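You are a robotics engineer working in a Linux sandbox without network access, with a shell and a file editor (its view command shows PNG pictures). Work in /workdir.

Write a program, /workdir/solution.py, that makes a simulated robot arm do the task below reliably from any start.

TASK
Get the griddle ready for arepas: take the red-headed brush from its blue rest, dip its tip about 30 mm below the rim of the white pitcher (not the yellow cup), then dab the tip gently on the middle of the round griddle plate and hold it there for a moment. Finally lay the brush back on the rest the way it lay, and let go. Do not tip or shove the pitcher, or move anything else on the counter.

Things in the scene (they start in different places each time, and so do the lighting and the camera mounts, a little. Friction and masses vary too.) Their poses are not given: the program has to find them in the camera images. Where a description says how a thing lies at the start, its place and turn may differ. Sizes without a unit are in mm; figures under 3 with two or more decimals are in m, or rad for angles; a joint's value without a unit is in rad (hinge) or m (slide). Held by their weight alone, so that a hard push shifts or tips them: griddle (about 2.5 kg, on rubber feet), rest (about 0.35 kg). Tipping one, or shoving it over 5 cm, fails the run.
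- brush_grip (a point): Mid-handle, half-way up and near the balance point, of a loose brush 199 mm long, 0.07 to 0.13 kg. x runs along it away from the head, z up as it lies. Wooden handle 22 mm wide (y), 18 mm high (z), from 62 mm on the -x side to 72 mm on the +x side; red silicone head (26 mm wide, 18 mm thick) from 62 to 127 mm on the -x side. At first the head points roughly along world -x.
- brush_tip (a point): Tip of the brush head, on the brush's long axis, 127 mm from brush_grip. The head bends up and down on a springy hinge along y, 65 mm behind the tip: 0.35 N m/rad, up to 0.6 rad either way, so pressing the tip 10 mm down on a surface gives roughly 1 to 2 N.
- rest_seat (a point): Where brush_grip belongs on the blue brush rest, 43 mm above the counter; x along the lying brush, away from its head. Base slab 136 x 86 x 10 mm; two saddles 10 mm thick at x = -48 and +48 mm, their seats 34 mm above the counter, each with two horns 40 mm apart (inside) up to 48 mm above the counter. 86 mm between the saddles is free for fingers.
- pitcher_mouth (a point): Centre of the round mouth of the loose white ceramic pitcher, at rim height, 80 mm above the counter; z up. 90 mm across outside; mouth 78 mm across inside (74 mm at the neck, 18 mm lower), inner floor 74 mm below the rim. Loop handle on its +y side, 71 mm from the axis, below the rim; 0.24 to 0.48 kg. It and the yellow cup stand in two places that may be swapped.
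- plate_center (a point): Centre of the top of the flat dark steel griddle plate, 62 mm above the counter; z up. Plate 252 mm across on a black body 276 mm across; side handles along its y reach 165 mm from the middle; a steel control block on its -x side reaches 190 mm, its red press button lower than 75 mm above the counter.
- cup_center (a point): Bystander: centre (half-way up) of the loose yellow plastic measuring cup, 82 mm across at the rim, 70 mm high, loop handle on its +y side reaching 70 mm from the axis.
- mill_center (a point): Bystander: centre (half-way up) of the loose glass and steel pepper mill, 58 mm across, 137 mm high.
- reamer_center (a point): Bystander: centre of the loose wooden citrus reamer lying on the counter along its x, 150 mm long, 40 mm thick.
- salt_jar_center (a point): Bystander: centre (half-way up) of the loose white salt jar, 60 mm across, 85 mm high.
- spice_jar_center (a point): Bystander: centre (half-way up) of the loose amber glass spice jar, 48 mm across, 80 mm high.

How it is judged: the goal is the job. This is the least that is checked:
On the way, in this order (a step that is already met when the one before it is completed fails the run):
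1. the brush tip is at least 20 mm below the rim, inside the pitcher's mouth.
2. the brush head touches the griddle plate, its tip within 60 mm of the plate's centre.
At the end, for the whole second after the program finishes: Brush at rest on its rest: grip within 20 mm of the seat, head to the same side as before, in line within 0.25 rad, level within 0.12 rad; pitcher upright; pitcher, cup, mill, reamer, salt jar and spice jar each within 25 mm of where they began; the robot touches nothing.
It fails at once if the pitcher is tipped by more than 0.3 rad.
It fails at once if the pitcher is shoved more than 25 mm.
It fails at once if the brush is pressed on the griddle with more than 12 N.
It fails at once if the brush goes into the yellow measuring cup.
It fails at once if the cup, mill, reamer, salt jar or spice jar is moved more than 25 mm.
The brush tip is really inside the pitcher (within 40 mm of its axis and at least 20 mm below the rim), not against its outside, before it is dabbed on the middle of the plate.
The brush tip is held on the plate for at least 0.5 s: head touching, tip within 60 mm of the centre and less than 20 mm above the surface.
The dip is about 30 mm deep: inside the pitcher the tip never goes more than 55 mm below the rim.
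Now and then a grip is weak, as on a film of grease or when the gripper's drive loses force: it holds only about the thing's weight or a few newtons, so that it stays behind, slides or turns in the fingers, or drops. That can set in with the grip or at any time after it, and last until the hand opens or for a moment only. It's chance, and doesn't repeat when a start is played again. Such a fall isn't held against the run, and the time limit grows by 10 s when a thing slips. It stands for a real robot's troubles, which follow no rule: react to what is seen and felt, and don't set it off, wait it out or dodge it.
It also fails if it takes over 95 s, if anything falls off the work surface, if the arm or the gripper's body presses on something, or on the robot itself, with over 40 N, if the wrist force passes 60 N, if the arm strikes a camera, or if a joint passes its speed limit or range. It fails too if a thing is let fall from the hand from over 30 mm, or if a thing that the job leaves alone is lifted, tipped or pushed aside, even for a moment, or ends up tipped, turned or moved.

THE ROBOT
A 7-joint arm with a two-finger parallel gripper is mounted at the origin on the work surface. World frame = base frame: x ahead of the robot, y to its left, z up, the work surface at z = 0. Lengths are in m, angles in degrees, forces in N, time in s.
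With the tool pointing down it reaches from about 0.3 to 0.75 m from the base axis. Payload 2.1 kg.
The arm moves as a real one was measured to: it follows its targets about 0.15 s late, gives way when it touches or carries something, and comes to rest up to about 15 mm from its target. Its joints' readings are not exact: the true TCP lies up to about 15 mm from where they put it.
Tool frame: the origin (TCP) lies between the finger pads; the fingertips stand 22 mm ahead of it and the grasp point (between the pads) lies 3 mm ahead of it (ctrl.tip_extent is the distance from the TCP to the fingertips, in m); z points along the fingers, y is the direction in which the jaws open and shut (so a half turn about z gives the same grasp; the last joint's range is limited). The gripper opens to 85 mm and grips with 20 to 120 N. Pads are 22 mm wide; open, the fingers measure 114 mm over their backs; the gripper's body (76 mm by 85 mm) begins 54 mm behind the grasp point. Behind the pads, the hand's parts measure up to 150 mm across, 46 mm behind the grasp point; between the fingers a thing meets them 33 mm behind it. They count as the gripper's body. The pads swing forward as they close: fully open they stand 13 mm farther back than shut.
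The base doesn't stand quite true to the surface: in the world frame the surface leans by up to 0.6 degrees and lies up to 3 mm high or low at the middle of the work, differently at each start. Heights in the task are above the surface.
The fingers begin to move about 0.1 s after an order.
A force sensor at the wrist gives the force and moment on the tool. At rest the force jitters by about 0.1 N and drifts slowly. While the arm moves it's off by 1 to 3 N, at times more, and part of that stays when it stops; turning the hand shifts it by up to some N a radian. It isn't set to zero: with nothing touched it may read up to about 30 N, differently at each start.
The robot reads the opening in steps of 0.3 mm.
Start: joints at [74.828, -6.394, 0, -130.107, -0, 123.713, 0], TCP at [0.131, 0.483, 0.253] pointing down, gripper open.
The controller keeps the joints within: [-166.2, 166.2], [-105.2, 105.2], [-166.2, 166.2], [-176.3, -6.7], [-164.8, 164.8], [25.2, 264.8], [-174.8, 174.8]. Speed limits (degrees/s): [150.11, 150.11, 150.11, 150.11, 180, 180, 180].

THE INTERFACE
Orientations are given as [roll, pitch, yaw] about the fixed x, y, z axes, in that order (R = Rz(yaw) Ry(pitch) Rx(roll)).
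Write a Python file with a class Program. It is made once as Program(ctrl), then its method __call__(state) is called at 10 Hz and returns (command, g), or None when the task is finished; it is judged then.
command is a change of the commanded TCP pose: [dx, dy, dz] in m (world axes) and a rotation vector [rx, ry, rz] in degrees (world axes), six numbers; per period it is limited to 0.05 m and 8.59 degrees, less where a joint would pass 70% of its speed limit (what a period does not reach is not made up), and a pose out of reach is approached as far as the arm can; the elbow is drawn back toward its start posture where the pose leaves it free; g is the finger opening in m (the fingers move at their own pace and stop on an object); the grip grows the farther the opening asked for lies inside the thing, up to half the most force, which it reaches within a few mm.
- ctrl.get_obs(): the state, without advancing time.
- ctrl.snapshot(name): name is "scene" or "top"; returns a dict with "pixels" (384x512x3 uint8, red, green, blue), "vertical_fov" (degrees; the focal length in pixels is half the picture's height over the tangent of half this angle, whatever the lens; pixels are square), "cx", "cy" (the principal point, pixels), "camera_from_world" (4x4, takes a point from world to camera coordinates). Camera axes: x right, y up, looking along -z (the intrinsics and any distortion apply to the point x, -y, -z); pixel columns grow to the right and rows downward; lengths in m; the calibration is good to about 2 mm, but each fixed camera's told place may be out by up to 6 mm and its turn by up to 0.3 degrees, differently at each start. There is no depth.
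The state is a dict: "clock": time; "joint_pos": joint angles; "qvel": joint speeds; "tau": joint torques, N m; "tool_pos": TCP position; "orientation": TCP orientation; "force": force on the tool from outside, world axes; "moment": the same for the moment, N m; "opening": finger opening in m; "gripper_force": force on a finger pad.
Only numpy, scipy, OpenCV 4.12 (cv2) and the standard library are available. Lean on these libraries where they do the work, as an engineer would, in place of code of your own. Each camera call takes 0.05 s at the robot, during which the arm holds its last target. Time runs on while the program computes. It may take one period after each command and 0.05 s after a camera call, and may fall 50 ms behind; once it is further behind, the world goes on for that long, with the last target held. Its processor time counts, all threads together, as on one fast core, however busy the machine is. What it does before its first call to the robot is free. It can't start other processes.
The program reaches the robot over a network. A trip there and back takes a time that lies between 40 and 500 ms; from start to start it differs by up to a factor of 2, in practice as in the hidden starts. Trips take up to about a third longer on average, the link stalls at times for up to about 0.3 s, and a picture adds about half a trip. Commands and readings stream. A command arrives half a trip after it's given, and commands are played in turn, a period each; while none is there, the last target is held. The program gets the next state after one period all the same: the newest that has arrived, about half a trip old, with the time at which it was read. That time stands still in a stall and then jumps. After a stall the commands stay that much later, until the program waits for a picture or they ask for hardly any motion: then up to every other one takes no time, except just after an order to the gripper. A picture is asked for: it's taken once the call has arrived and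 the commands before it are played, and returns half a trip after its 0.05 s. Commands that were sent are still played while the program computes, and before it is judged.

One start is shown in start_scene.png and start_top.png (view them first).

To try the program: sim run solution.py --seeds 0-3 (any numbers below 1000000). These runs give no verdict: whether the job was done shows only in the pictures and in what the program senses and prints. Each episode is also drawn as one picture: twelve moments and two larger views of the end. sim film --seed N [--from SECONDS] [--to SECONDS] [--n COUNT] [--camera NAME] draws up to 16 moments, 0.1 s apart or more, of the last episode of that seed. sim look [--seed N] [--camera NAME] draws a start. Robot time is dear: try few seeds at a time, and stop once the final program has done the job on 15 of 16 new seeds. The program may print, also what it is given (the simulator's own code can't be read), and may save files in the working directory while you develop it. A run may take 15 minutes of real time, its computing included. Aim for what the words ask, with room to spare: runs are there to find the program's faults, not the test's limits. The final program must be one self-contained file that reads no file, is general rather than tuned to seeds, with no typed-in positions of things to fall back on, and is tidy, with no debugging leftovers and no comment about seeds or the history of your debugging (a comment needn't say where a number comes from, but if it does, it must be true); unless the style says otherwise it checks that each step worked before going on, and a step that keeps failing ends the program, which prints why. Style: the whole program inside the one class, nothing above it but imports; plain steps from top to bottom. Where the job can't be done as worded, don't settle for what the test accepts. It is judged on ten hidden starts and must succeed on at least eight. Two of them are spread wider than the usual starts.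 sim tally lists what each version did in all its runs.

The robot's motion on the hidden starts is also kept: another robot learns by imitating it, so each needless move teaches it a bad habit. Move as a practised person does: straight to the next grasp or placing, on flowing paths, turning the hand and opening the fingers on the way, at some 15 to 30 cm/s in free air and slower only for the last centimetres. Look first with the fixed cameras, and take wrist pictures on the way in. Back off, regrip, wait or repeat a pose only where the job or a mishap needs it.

View /workdir/start_scene.png

View /workdir/start_top.png

```bash
cd /workdir; ls -la; sim --help; sim run --help; sim look --help; sim film --help; nproc; python3 -c "import matplotlib, PIL"
```

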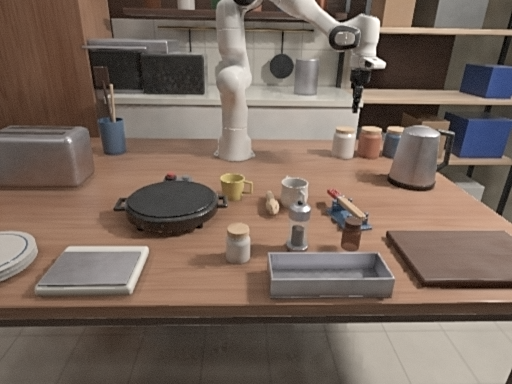

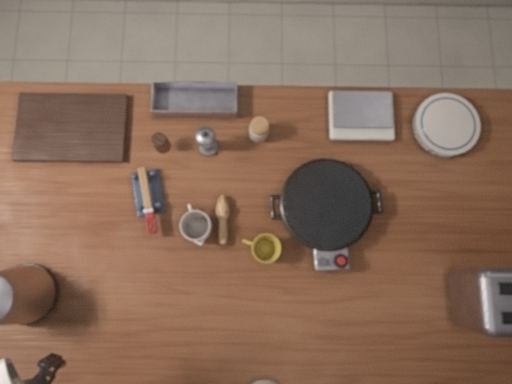

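```text
total 504
drwxr-xr-x  3 agent agent   4096 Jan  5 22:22 .
drwxr-xr-x 23 root  root    4096 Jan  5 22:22 ..
drwxr-xr-x  2 agent agent   4096 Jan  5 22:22 pics
-rw-r--r--  1 agent agent 273539 Jan  1  1970 start_scene.png
-rw-r--r--  1 agent agent 228813 Jan  1  1970 start_top.png
usage: sim [-h] {run,look,film,tally} ...

positional arguments:
  {run,look,film,tally}

options:
  -h, --help            show this help message and exit
usage: sim run [-h] [--seeds SEEDS] [--film] program

positional arguments:
  program

options:
  -h, --help     show this help message and exit
  --seeds SEEDS
  --film
usage: sim look [-h] [--seed SEED] [--camera CAMERA]

options:
  -h, --help       show this help message and exit
  --seed SEED
  --camera CAMERA
usage: sim film [-h] [--seed SEED] [--from START] [--to STOP] [--n N]
                [--camera CAMERA]

options:
  -h, --help       show this help message and exit
  --seed SEED
  --from START
  --to STOP
  --n N
  --camera CAMERA
4
Traceback (most recent call last):
  File "<string>", line 1, in <module>
    import matplotlib, PIL
ModuleNotFoundError: No module named 'matplotlib'
```

```bash
cd /workdir; mkdir -p data; cat > grab.py <<'E'
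import numpy as np, pickle, time, os
class Program:
    def __init__(s, ctrl):
        s.c=ctrl
    def __call__(s, st):
        d={'st':st,'top':[s.c.snapshot('top') for _ in range(2)],'scene':[s.c.snapshot('scene') for _ in range(2)]}
        h=int(abs(d['top'][0]['camera_from_world'][0][3])*1e7)
        print(h, st, s.c.tip_extent, s.c.get_obs()['clock'])
        for n in ('top','scene'): print({k:v for k,v in d[n][0].items() if k!='pixels'})
        pickle.dump(d,open(f'/workdir/data/g{h}.pkl','wb'))
        return None
E
time sim run grab.py --seeds 0-1; sim look --seed 2; sim look --seed 2 --camera top; ls data pics
```

```text
seed 0: ran (2.95 s)
  peaks (forces smoothed over 0.04 s; joint_speed as a share of its limit): {'wrist_N': 0.04, 'joint_speed': 0.0}
  printed:
    414727 {'clock': 0.0, 'joint_pos': array([ 7.48281313e+01, -6.08310569e+00,  8.06772344e-04, -1.30067511e+02,
           -1.49616969e-05,  1.23721339e+02,  2.64487424e-04]), 'qvel': array([-0.05306723, -0.00749934, -0.04696474, -0.01206739,  0.02341068,
            0.05984761,  0.00551004]), 'tau': array([ -0.09488904, -28.22848096,  -0.14264937,  23.49948094,
             0.65670563,   2.55138629,  -0.04328893]), 'tool_pos': array([0.13082098, 0.48246334, 0.2509267 ]), 'orientation': array([179.99990088,   0.26306589,  74.82867691]), 'force': array([ 2.56910254,  4.83607064, -8.0939277 ]), 'moment': array([ 0.12262504, -0.16192622, -0.05972609]), 'gripper_force': 0.0, 'opening': 0.085428} 0.022 1.5333
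    {'vertical_fov': 50.50610161073387, 'cx': 247.06154376405055, 'cy': 189.6838039883179, 'camera_from_world': array([[-0.0072933 , -0.9999661 , -0.00382265,  0.04147272],
           [ 0.98248102, -0.00787756,  0.18619612, -0.59063151],
           [-0.18621992, -0.0023977 ,  0.98250516, -1.11978016],
           [ 0.        ,  0.        ,  0.        ,  1.        ]])}
    {'vertical_fov': 57.42056421492888, 'cx': 253.33116663867355, 'cy': 187.11557612764494, 'camera_from_world': array([[ 2.79702710e-02,  9.99534064e-01,  1.22195932e-02,
            -6.92878021e-02],
           [-4.13022355e-01,  4.23907177e-04,  9.10720789e-01,
             1.60767638e-01],
           [ 9.10291271e-01, -3.05200724e-02,  4.12841770e-01,
            -1.59869586e+00],
           [ 0.00000000e+00,  0.00000000e+00,  0.00000000e+00,
             1.00000000e+00]])}
seed 1: ran (3.07 s)
  peaks (forces smoothed over 0.04 s; joint_speed as a share of its limit): {'wrist_N': 0.06, 'joint_speed': 0.0}
  printed:
    641822 {'clock': 0.0, 'joint_pos': array([ 7.48283153e+01, -6.08214281e+00,  2.08470105e-03, -1.30067595e+02,
            3.18355702e-05,  1.23722022e+02, -6.63075196e-05]), 'qvel': array([-0.04582538, -0.02137916,  0.03331485,  0.01627707,  0.03049914,
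            0.01724486,  0.03049557]), 'tau': array([ -0.26813806, -27.97102394,  -0.31617418,  23.63516849,
             0.70535584,   2.58901322,  -0.04397937]), 'tool_pos': array([0.13080907, 0.48246772, 0.25091867]), 'orientation': array([179.99980582,   0.26342981,  74.83043593]), 'force': array([ 0.69206155, -4.68290967, -2.08908598]), 'moment': array([-0.05126591,  0.00654307, -0.04849488]), 'gripper_force': 0.0, 'opening': 0.085428} 0.022 1.6417
    {'vertical_fov': 50.50610161073387, 'cx': 247.06154376405055, 'cy': 189.6838039883179, 'camera_from_world': array([[-1.98432790e-02, -9.99795357e-01, -3.93555279e-03,
             6.41822205e-02],
           [ 9.82274249e-01, -2.02290906e-02,  1.86354723e-01,
            -5.86308343e-01],
           [-1.86396199e-01, -1.67903404e-04,  9.82474645e-01,
            -1.14088908e+00],
           [ 0.00000000e+00,  0.00000000e+00,  0.00000000e+00,
             1.00000000e+00]])}
    {'vertical_fov': 57.42056421492888, 'cx': 253.33116663867355, 'cy': 187.11557612764494, 'camera_from_world': array([[ 0.05835586,  0.9982644 ,  0.00792371, -0.09508497],
           [-0.37945759,  0.01483919,  0.92509012,  0.14977856],
           [ 0.92336696, -0.05699114,  0.37966495, -1.58963821],
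           [ 0.        ,  0.        ,  0.        ,  1.        ]])}
2 run
picture: /workdir/pics/look_1.png
picture: /workdir/pics/look_2.png
data:
g414727.pkl
g641822.pkl

pics:
look_1.png
look_2.png

real	0m5.466s
user	0m0.024s
sys	0m0.008s
```

```bash
cd /workdir; sim run grab.py --seeds 2-13 | grep -E "^seed|^    [0-9]+ \{" | cut -c1-40; ls -tr data; cat > v.py <<'E'
import pickle,glob,os,cv2,numpy as np
fs=sorted(glob.glob('data/g*.pkl'),key=os.path.getmtime)
D=[pickle.load(open(f,'rb')) for f in fs]
for n in ('top','scene'):
    ims=[d[n][0]['pixels'][...,::-1] for d in D[:12]]
    cv2.imwrite(f'pics/all_{n}.png',np.vstack([np.hstack(ims[i:i+4]) for i in (0,4,8)]))
E
python3 v.py; sim tally
```

View /workdir/pics/all_top.png

View /workdir/pics/all_scene.png

View /workdir/pics/look_1.png

```text
seed 2: ran (2.78 s)
    287820 {'clock': 0.0, 'joint_pos': a
seed 3: ran (3.13 s)
    507931 {'clock': 0.0, 'joint_pos': a
seed 4: ran (2.77 s)
    506437 {'clock': 0.0, 'joint_pos': a
seed 5: ran (3.29 s)
    490004 {'clock': 0.0, 'joint_pos': a
seed 6: ran (3.16 s)
    280142 {'clock': 0.0, 'joint_pos': a
seed 7: ran (2.95 s)
    453930 {'clock': 0.0, 'joint_pos': a
seed 8: ran (3.21 s)
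    151144 {'clock': 0.0, 'joint_pos': a
seed 9: ran (3.38 s)
    606590 {'clock': 0.0, 'joint_pos': a
seed 10: ran (3.03 s)
    195789 {'clock': 0.0, 'joint_pos': a
seed 11: ran (2.74 s)
    638385 {'clock': 0.0, 'joint_pos': a
seed 12: ran (3.01 s)
    376805 {'clock': 0.0, 'joint_pos': a
seed 13: ran (2.72 s)
    569995 {'clock': 0.0, 'joint_pos': a
g414727.pkl
g641822.pkl
g287820.pkl
g506437.pkl
g507931.pkl
g490004.pkl
g280142.pkl
g453930.pkl
g151144.pkl
g606590.pkl
g195789.pkl
g638385.pkl
g569995.pkl
g376805.pkl
version 1, grab.py: 14 runs, on seeds 0-13; peak wrist force 0 N, highest fall 0 mm, largest shift of a thing to be left alone 0 mm
The program as it stands hasn't run.
```

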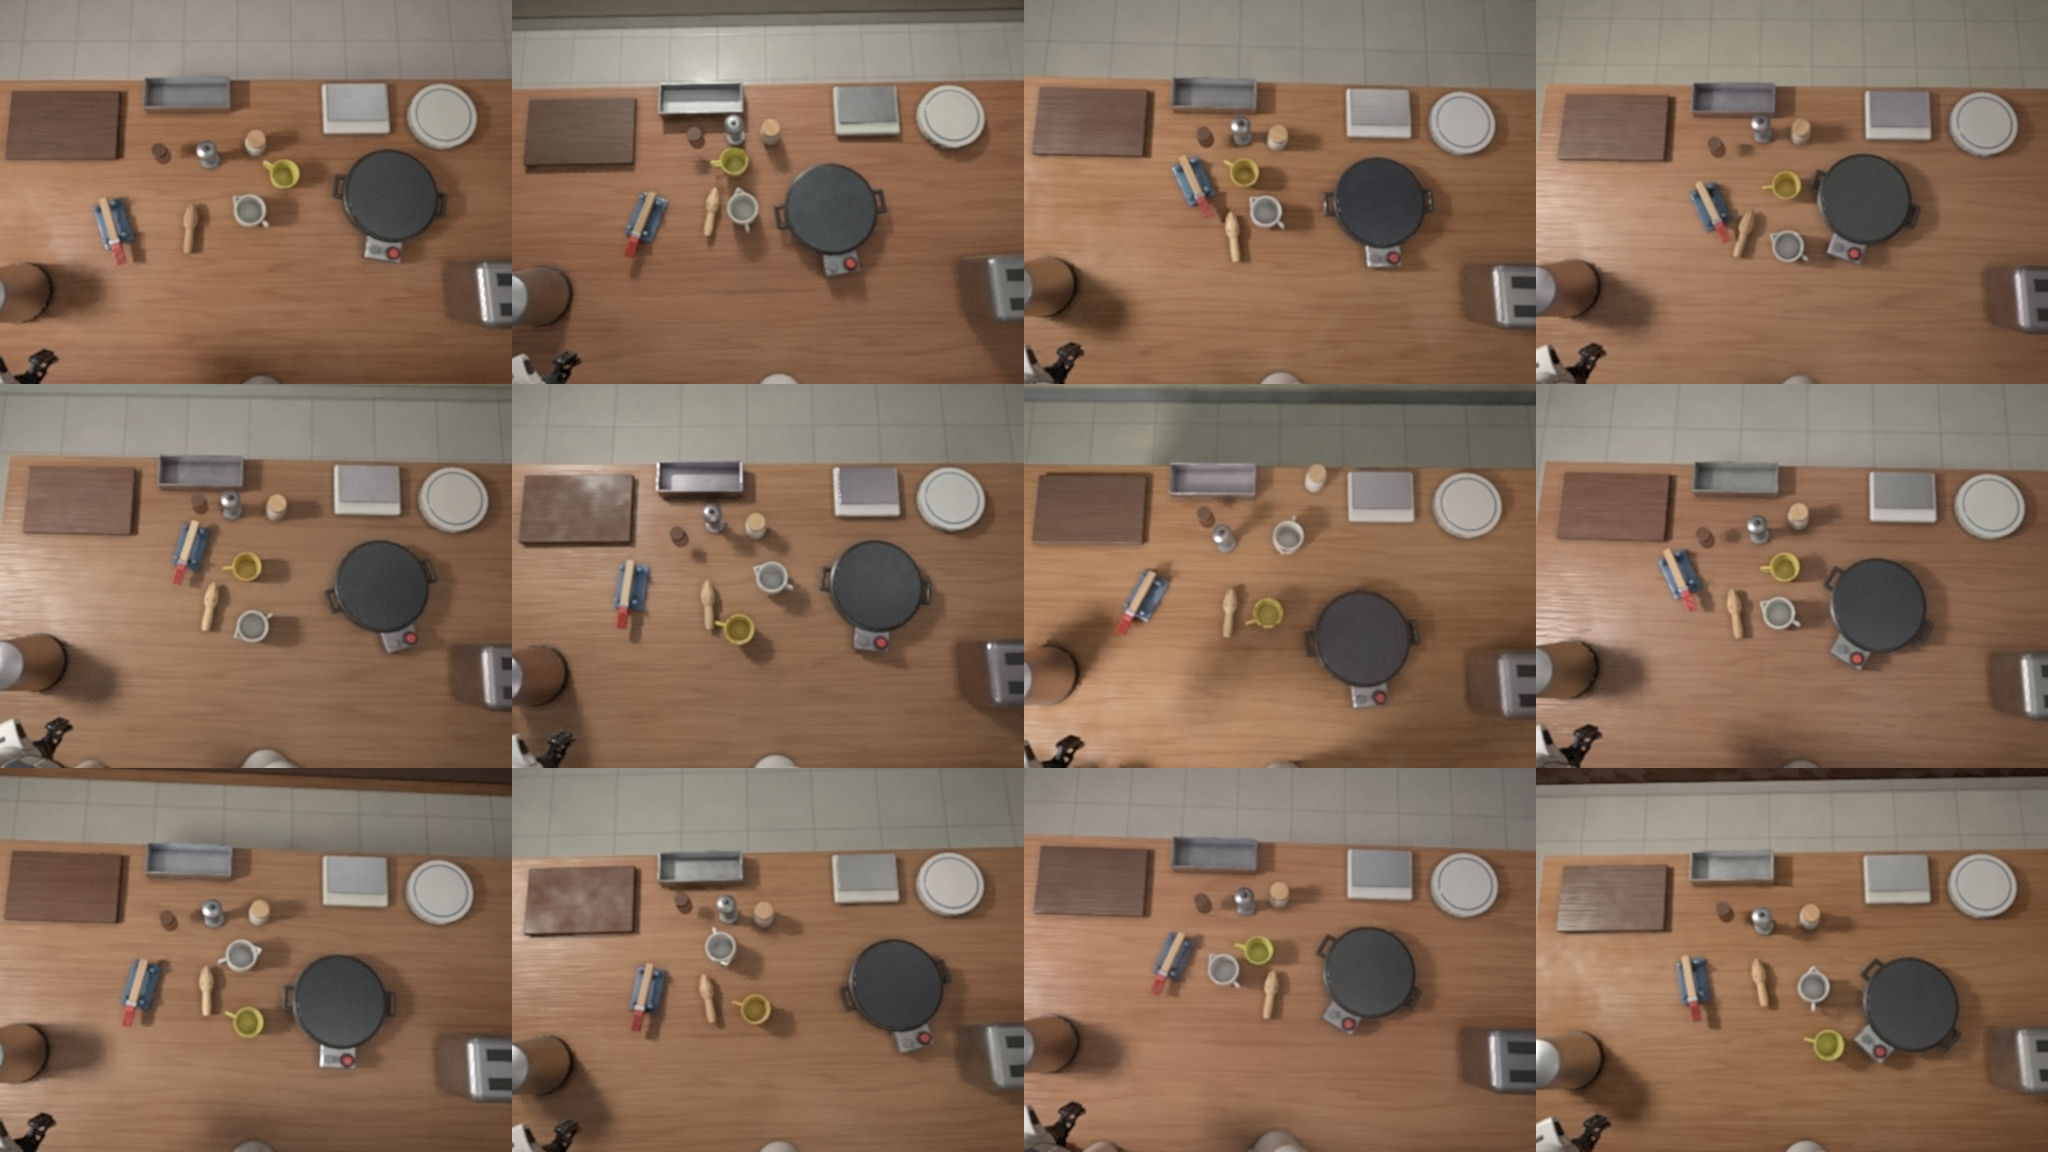

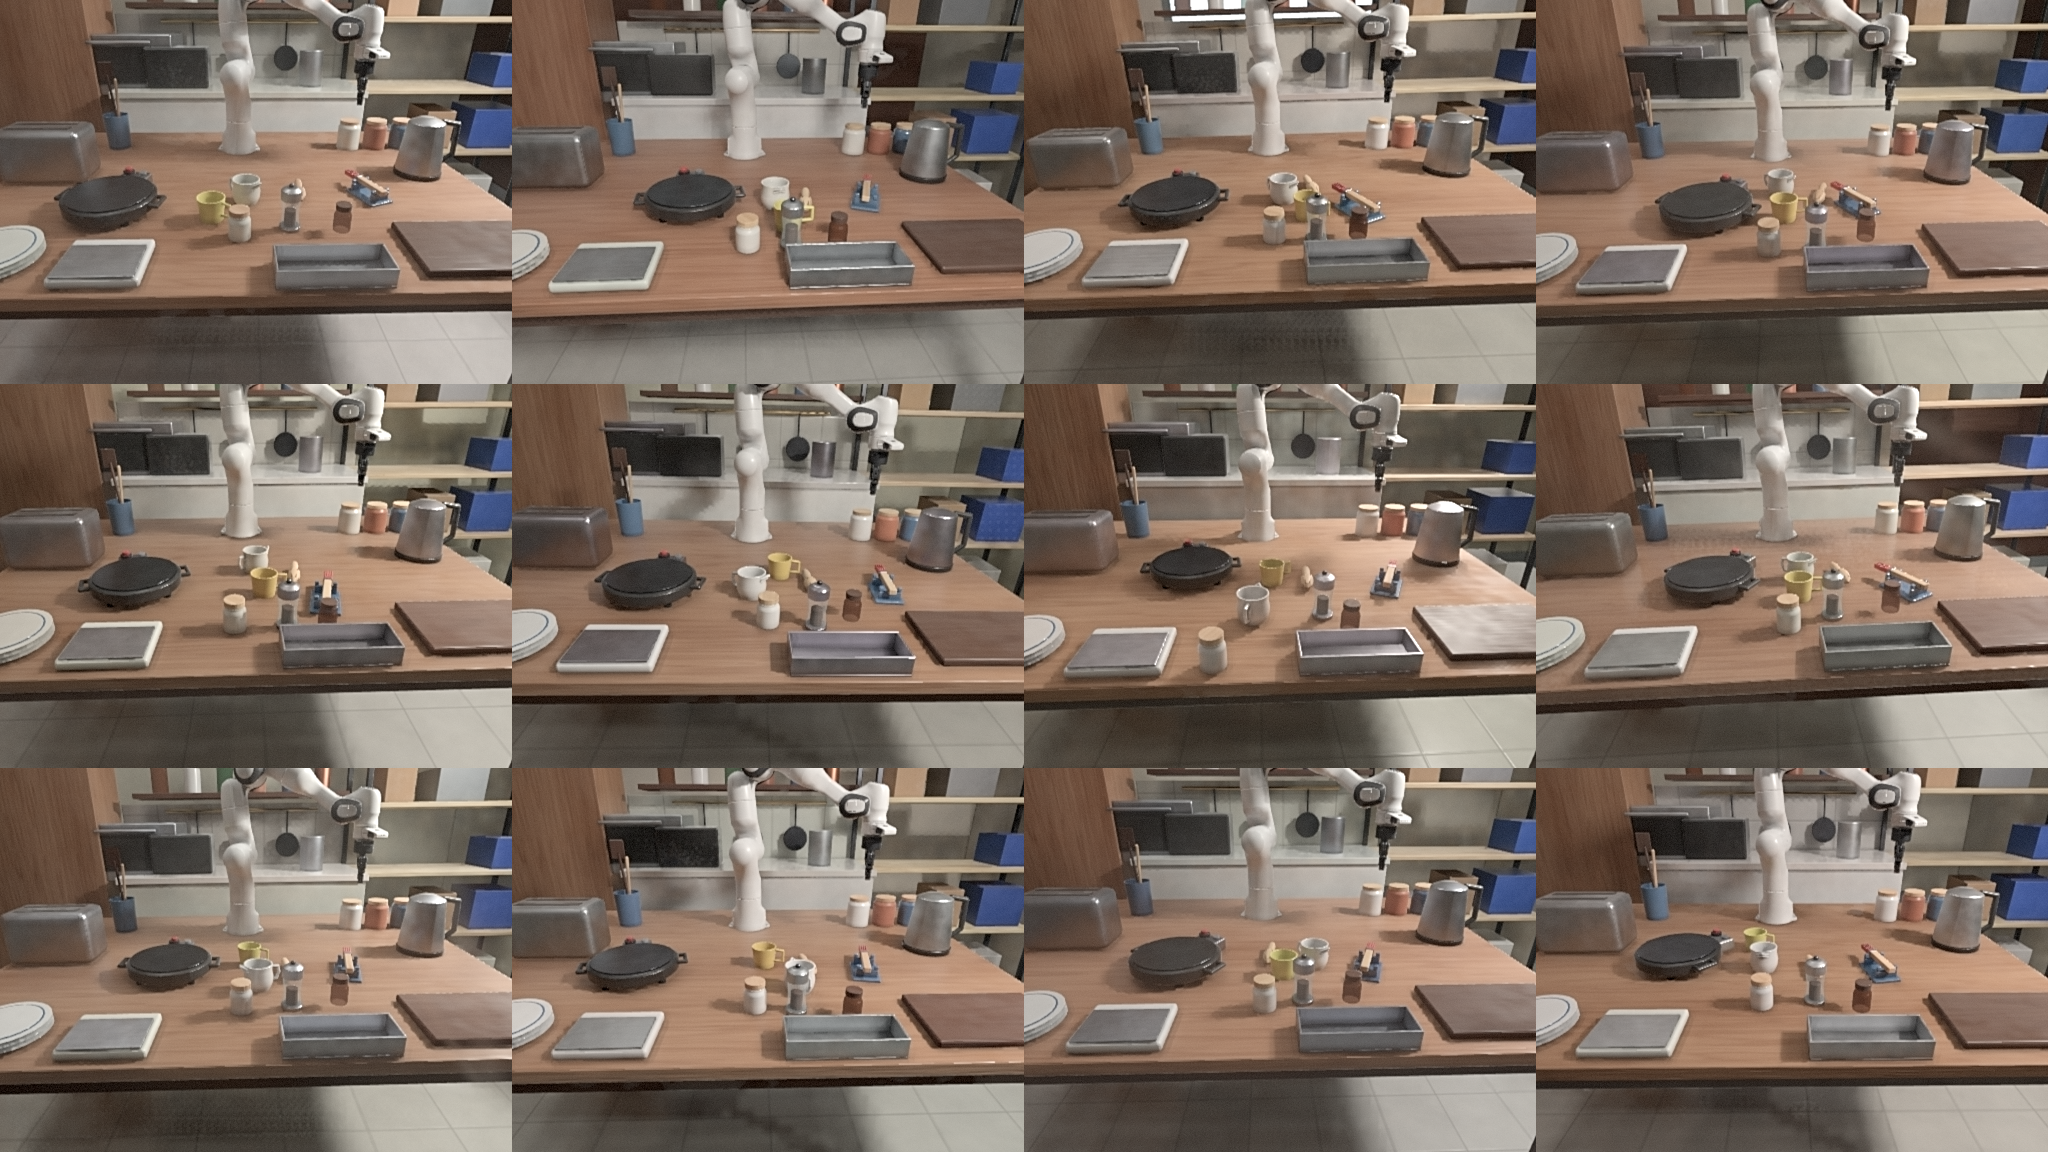

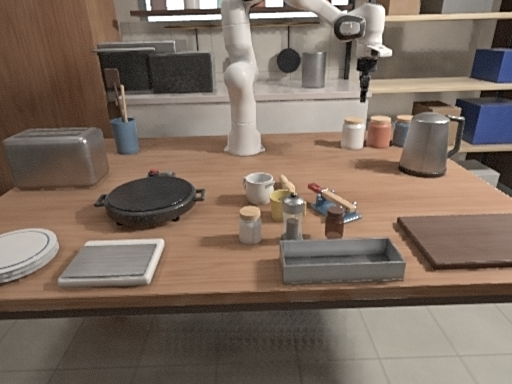

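```bash
cd /workdir; cat > u.py <<'E'
import pickle,glob,os,cv2,numpy as np
np.set_printoptions(precision=4,suppress=True,linewidth=160)
H=[414727,641822,287820,507931,506437,490004,280142,453930,151144,606590,195789,638385,376805,569995]
D=[pickle.load(open(f'/workdir/data/g{h}.pkl','rb')) for h in H]
def proj(s,P):
    P=np.asarray(P,float);T=s['camera_from_world'];c=P@T[:3,:3].T+T[:3,3];f=192/np.tan(np.radians(s['vertical_fov'])/2)
    return np.stack([s['cx']+f*c[...,0]/-c[...,2],s['cy']-f*c[...,1]/-c[...,2]],-1)
def back(s,uv,z):
    T=s['camera_from_world'];f=192/np.tan(np.radians(s['vertical_fov'])/2);o=-T[:3,:3].T@T[:3,3]
    d=np.array([(uv[0]-s['cx'])/f,-(uv[1]-s['cy'])/f,-1])@T[:3,:3]
    return o+d*(z-o[2])/d[2]
def crop(im,uv,r=45,k=5):
    im=cv2.copyMakeBorder(np.ascontiguousarray(im),200,200,200,200,0);u,v=int(uv[0])+200,int(uv[1])+200
    return cv2.resize(im[v-r:v+r,u-r:u+r],None,fx=k,fy=k,interpolation=cv2.INTER_CUBIC)
E
cat > v.py <<'E'
from u import *
rows=[]
for i,b,p in((0,(113,228),(250,211)),(1,(134,222),(230,208)),(7,(120,215),(264,153))):
    t,s=D[i]['top'][0],D[i]['scene'][0]
    B=back(t,b,.043);P=back(t,p,.08);print(B,P)
    rows.append(np.hstack([crop(c['pixels'][...,::-1],proj(c,X)) for X in (B,P) for c in (t,s)]))
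cv2.imwrite('pics/z.png',np.vstack(rows))
# straightness of the table edge
for i in (0,2,4):
    im=D[i]['top'][0]['pixels'].astype(float);r=(im[...,0]-im[...,2])/im.sum(2)
    us=[];vs=[]
    for u in list(range(20,130,10))+list(range(270,510,10)):
        c=r[60:100,u-3:u+4].mean(1);g=np.diff(c);k=g.argmax();w=g[k-2:k+3].clip(0);us.append(u);vs.append(60+k+(w*np.arange(-2,3)).sum()/w.sum())
    print((vs-np.polyval(np.polyfit(us,vs,1),us)).round(1))
for d in D: print([(-d[n][0]['camera_from_world'][:3,:3].T@d[n][0]['camera_from_world'][:3,3]) for n in('top','scene')], np.std(d['top'][0]['pixels']*1.-d['top'][1]['pixels']))
E
python3 v.py
```

View /workdir/pics/z.png

```text
[0.4844 0.4227 0.043 ] [0.5255 0.0291 0.08  ]
[0.5003 0.3852 0.043 ] [0.5306 0.102  0.08  ]
[0.5037 0.4303 0.043 ] [0.6906 0.0152 0.08  ]
[-0.   0.  -0.1 -0.1  0.   0.   0.1  0.1  0.2  0.2  0.3 -0.1 -0.1 -0.   0.   0.1 -0.1 -0.4 -0.3 -0.4 -0.4 -0.4 -0.4  0.1  0.1  0.2  0.2  0.  -0.1  0.1  0.3
  0.3  0.2  0.2  0.2]
[-0.4 -0.5  0.1 -0.1 -0.3  0.1  0.1  0.5  0.4  0.2  0.1 -0.   0.3  0.2  0.1  0.5  0.3 -0.3 -0.4 -0.5 -0.6 -0.4 -0.5  0.3  0.1  0.   0.5 -0.  -0.3  0.1  0.4
 -0.3  0.  -0.   0.3]
[ 0.1  0.1 -0.1 -0.1 -0.2 -0.3  0.3  0.2  0.2  0.1  0.1  0.4  0.3  0.2  0.2  0.1  0.  -0.2 -0.5 -0.5 -0.6 -0.6 -0.6 -0.2  0.3  0.1  0.1  0.1 -0.1 -0.2  0.4
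  0.4  0.2  0.2  0.2]
[array([0.3721, 0.0341, 1.2103]), array([1.5236, 0.0204, 0.5144])] 2.1776587790397506
[array([0.3645, 0.0521, 1.2304]), array([1.5302, 0.0021, 0.4657])] 2.217440110206116
[array([0.3636, 0.0598, 1.2332]), array([1.542 , 0.026 , 0.4988])] 2.16663496480268
[array([0.3666, 0.0481, 1.2306]), array([1.5371, 0.0125, 0.5062])] 2.130862259749272
[array([0.3627, 0.0405, 1.2364]), array([1.5426, 0.0399, 0.4961])] 2.1372247238968867
[array([0.3645, 0.0528, 1.219 ]), array([1.5299, 0.0068, 0.4966])] 2.1730908782496363
[array([0.4002, 0.0352, 1.2259]), array([1.5288, 0.0166, 0.5002])] 2.1973464420661197
[array([0.3455, 0.0322, 1.213 ]), array([1.5155, 0.0022, 0.4785])] 2.1196245100470366
[array([0.3906, 0.0609, 1.225 ]), array([1.5585, 0.0229, 0.4691])] 2.2312503386867704
[array([0.373 , 0.0552, 1.2341]), array([1.5343, 0.032 , 0.4777])] 2.1639688113922446
[array([0.3996, 0.037 , 1.2417]), array([1.53  , 0.0263, 0.4912])] 2.141501318545237
[array([0.3565, 0.0474, 1.2358]), array([1.5163, 0.0413, 0.4981])] 2.2678108471021434
[array([0.3659, 0.0639, 1.2218]), array([1.5267, 0.0315, 0.5154])] 2.1462132451535774
[array([0.3958, 0.0452, 1.2366]), array([1.5506, 0.023 , 0.4959])] 2.1673007711175805
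/workdir/v.py:10: RuntimeWarning: invalid value encountered in divide
  im=D[i]['top'][0]['pixels'].astype(float);r=(im[...,0]-im[...,2])/im.sum(2)
```

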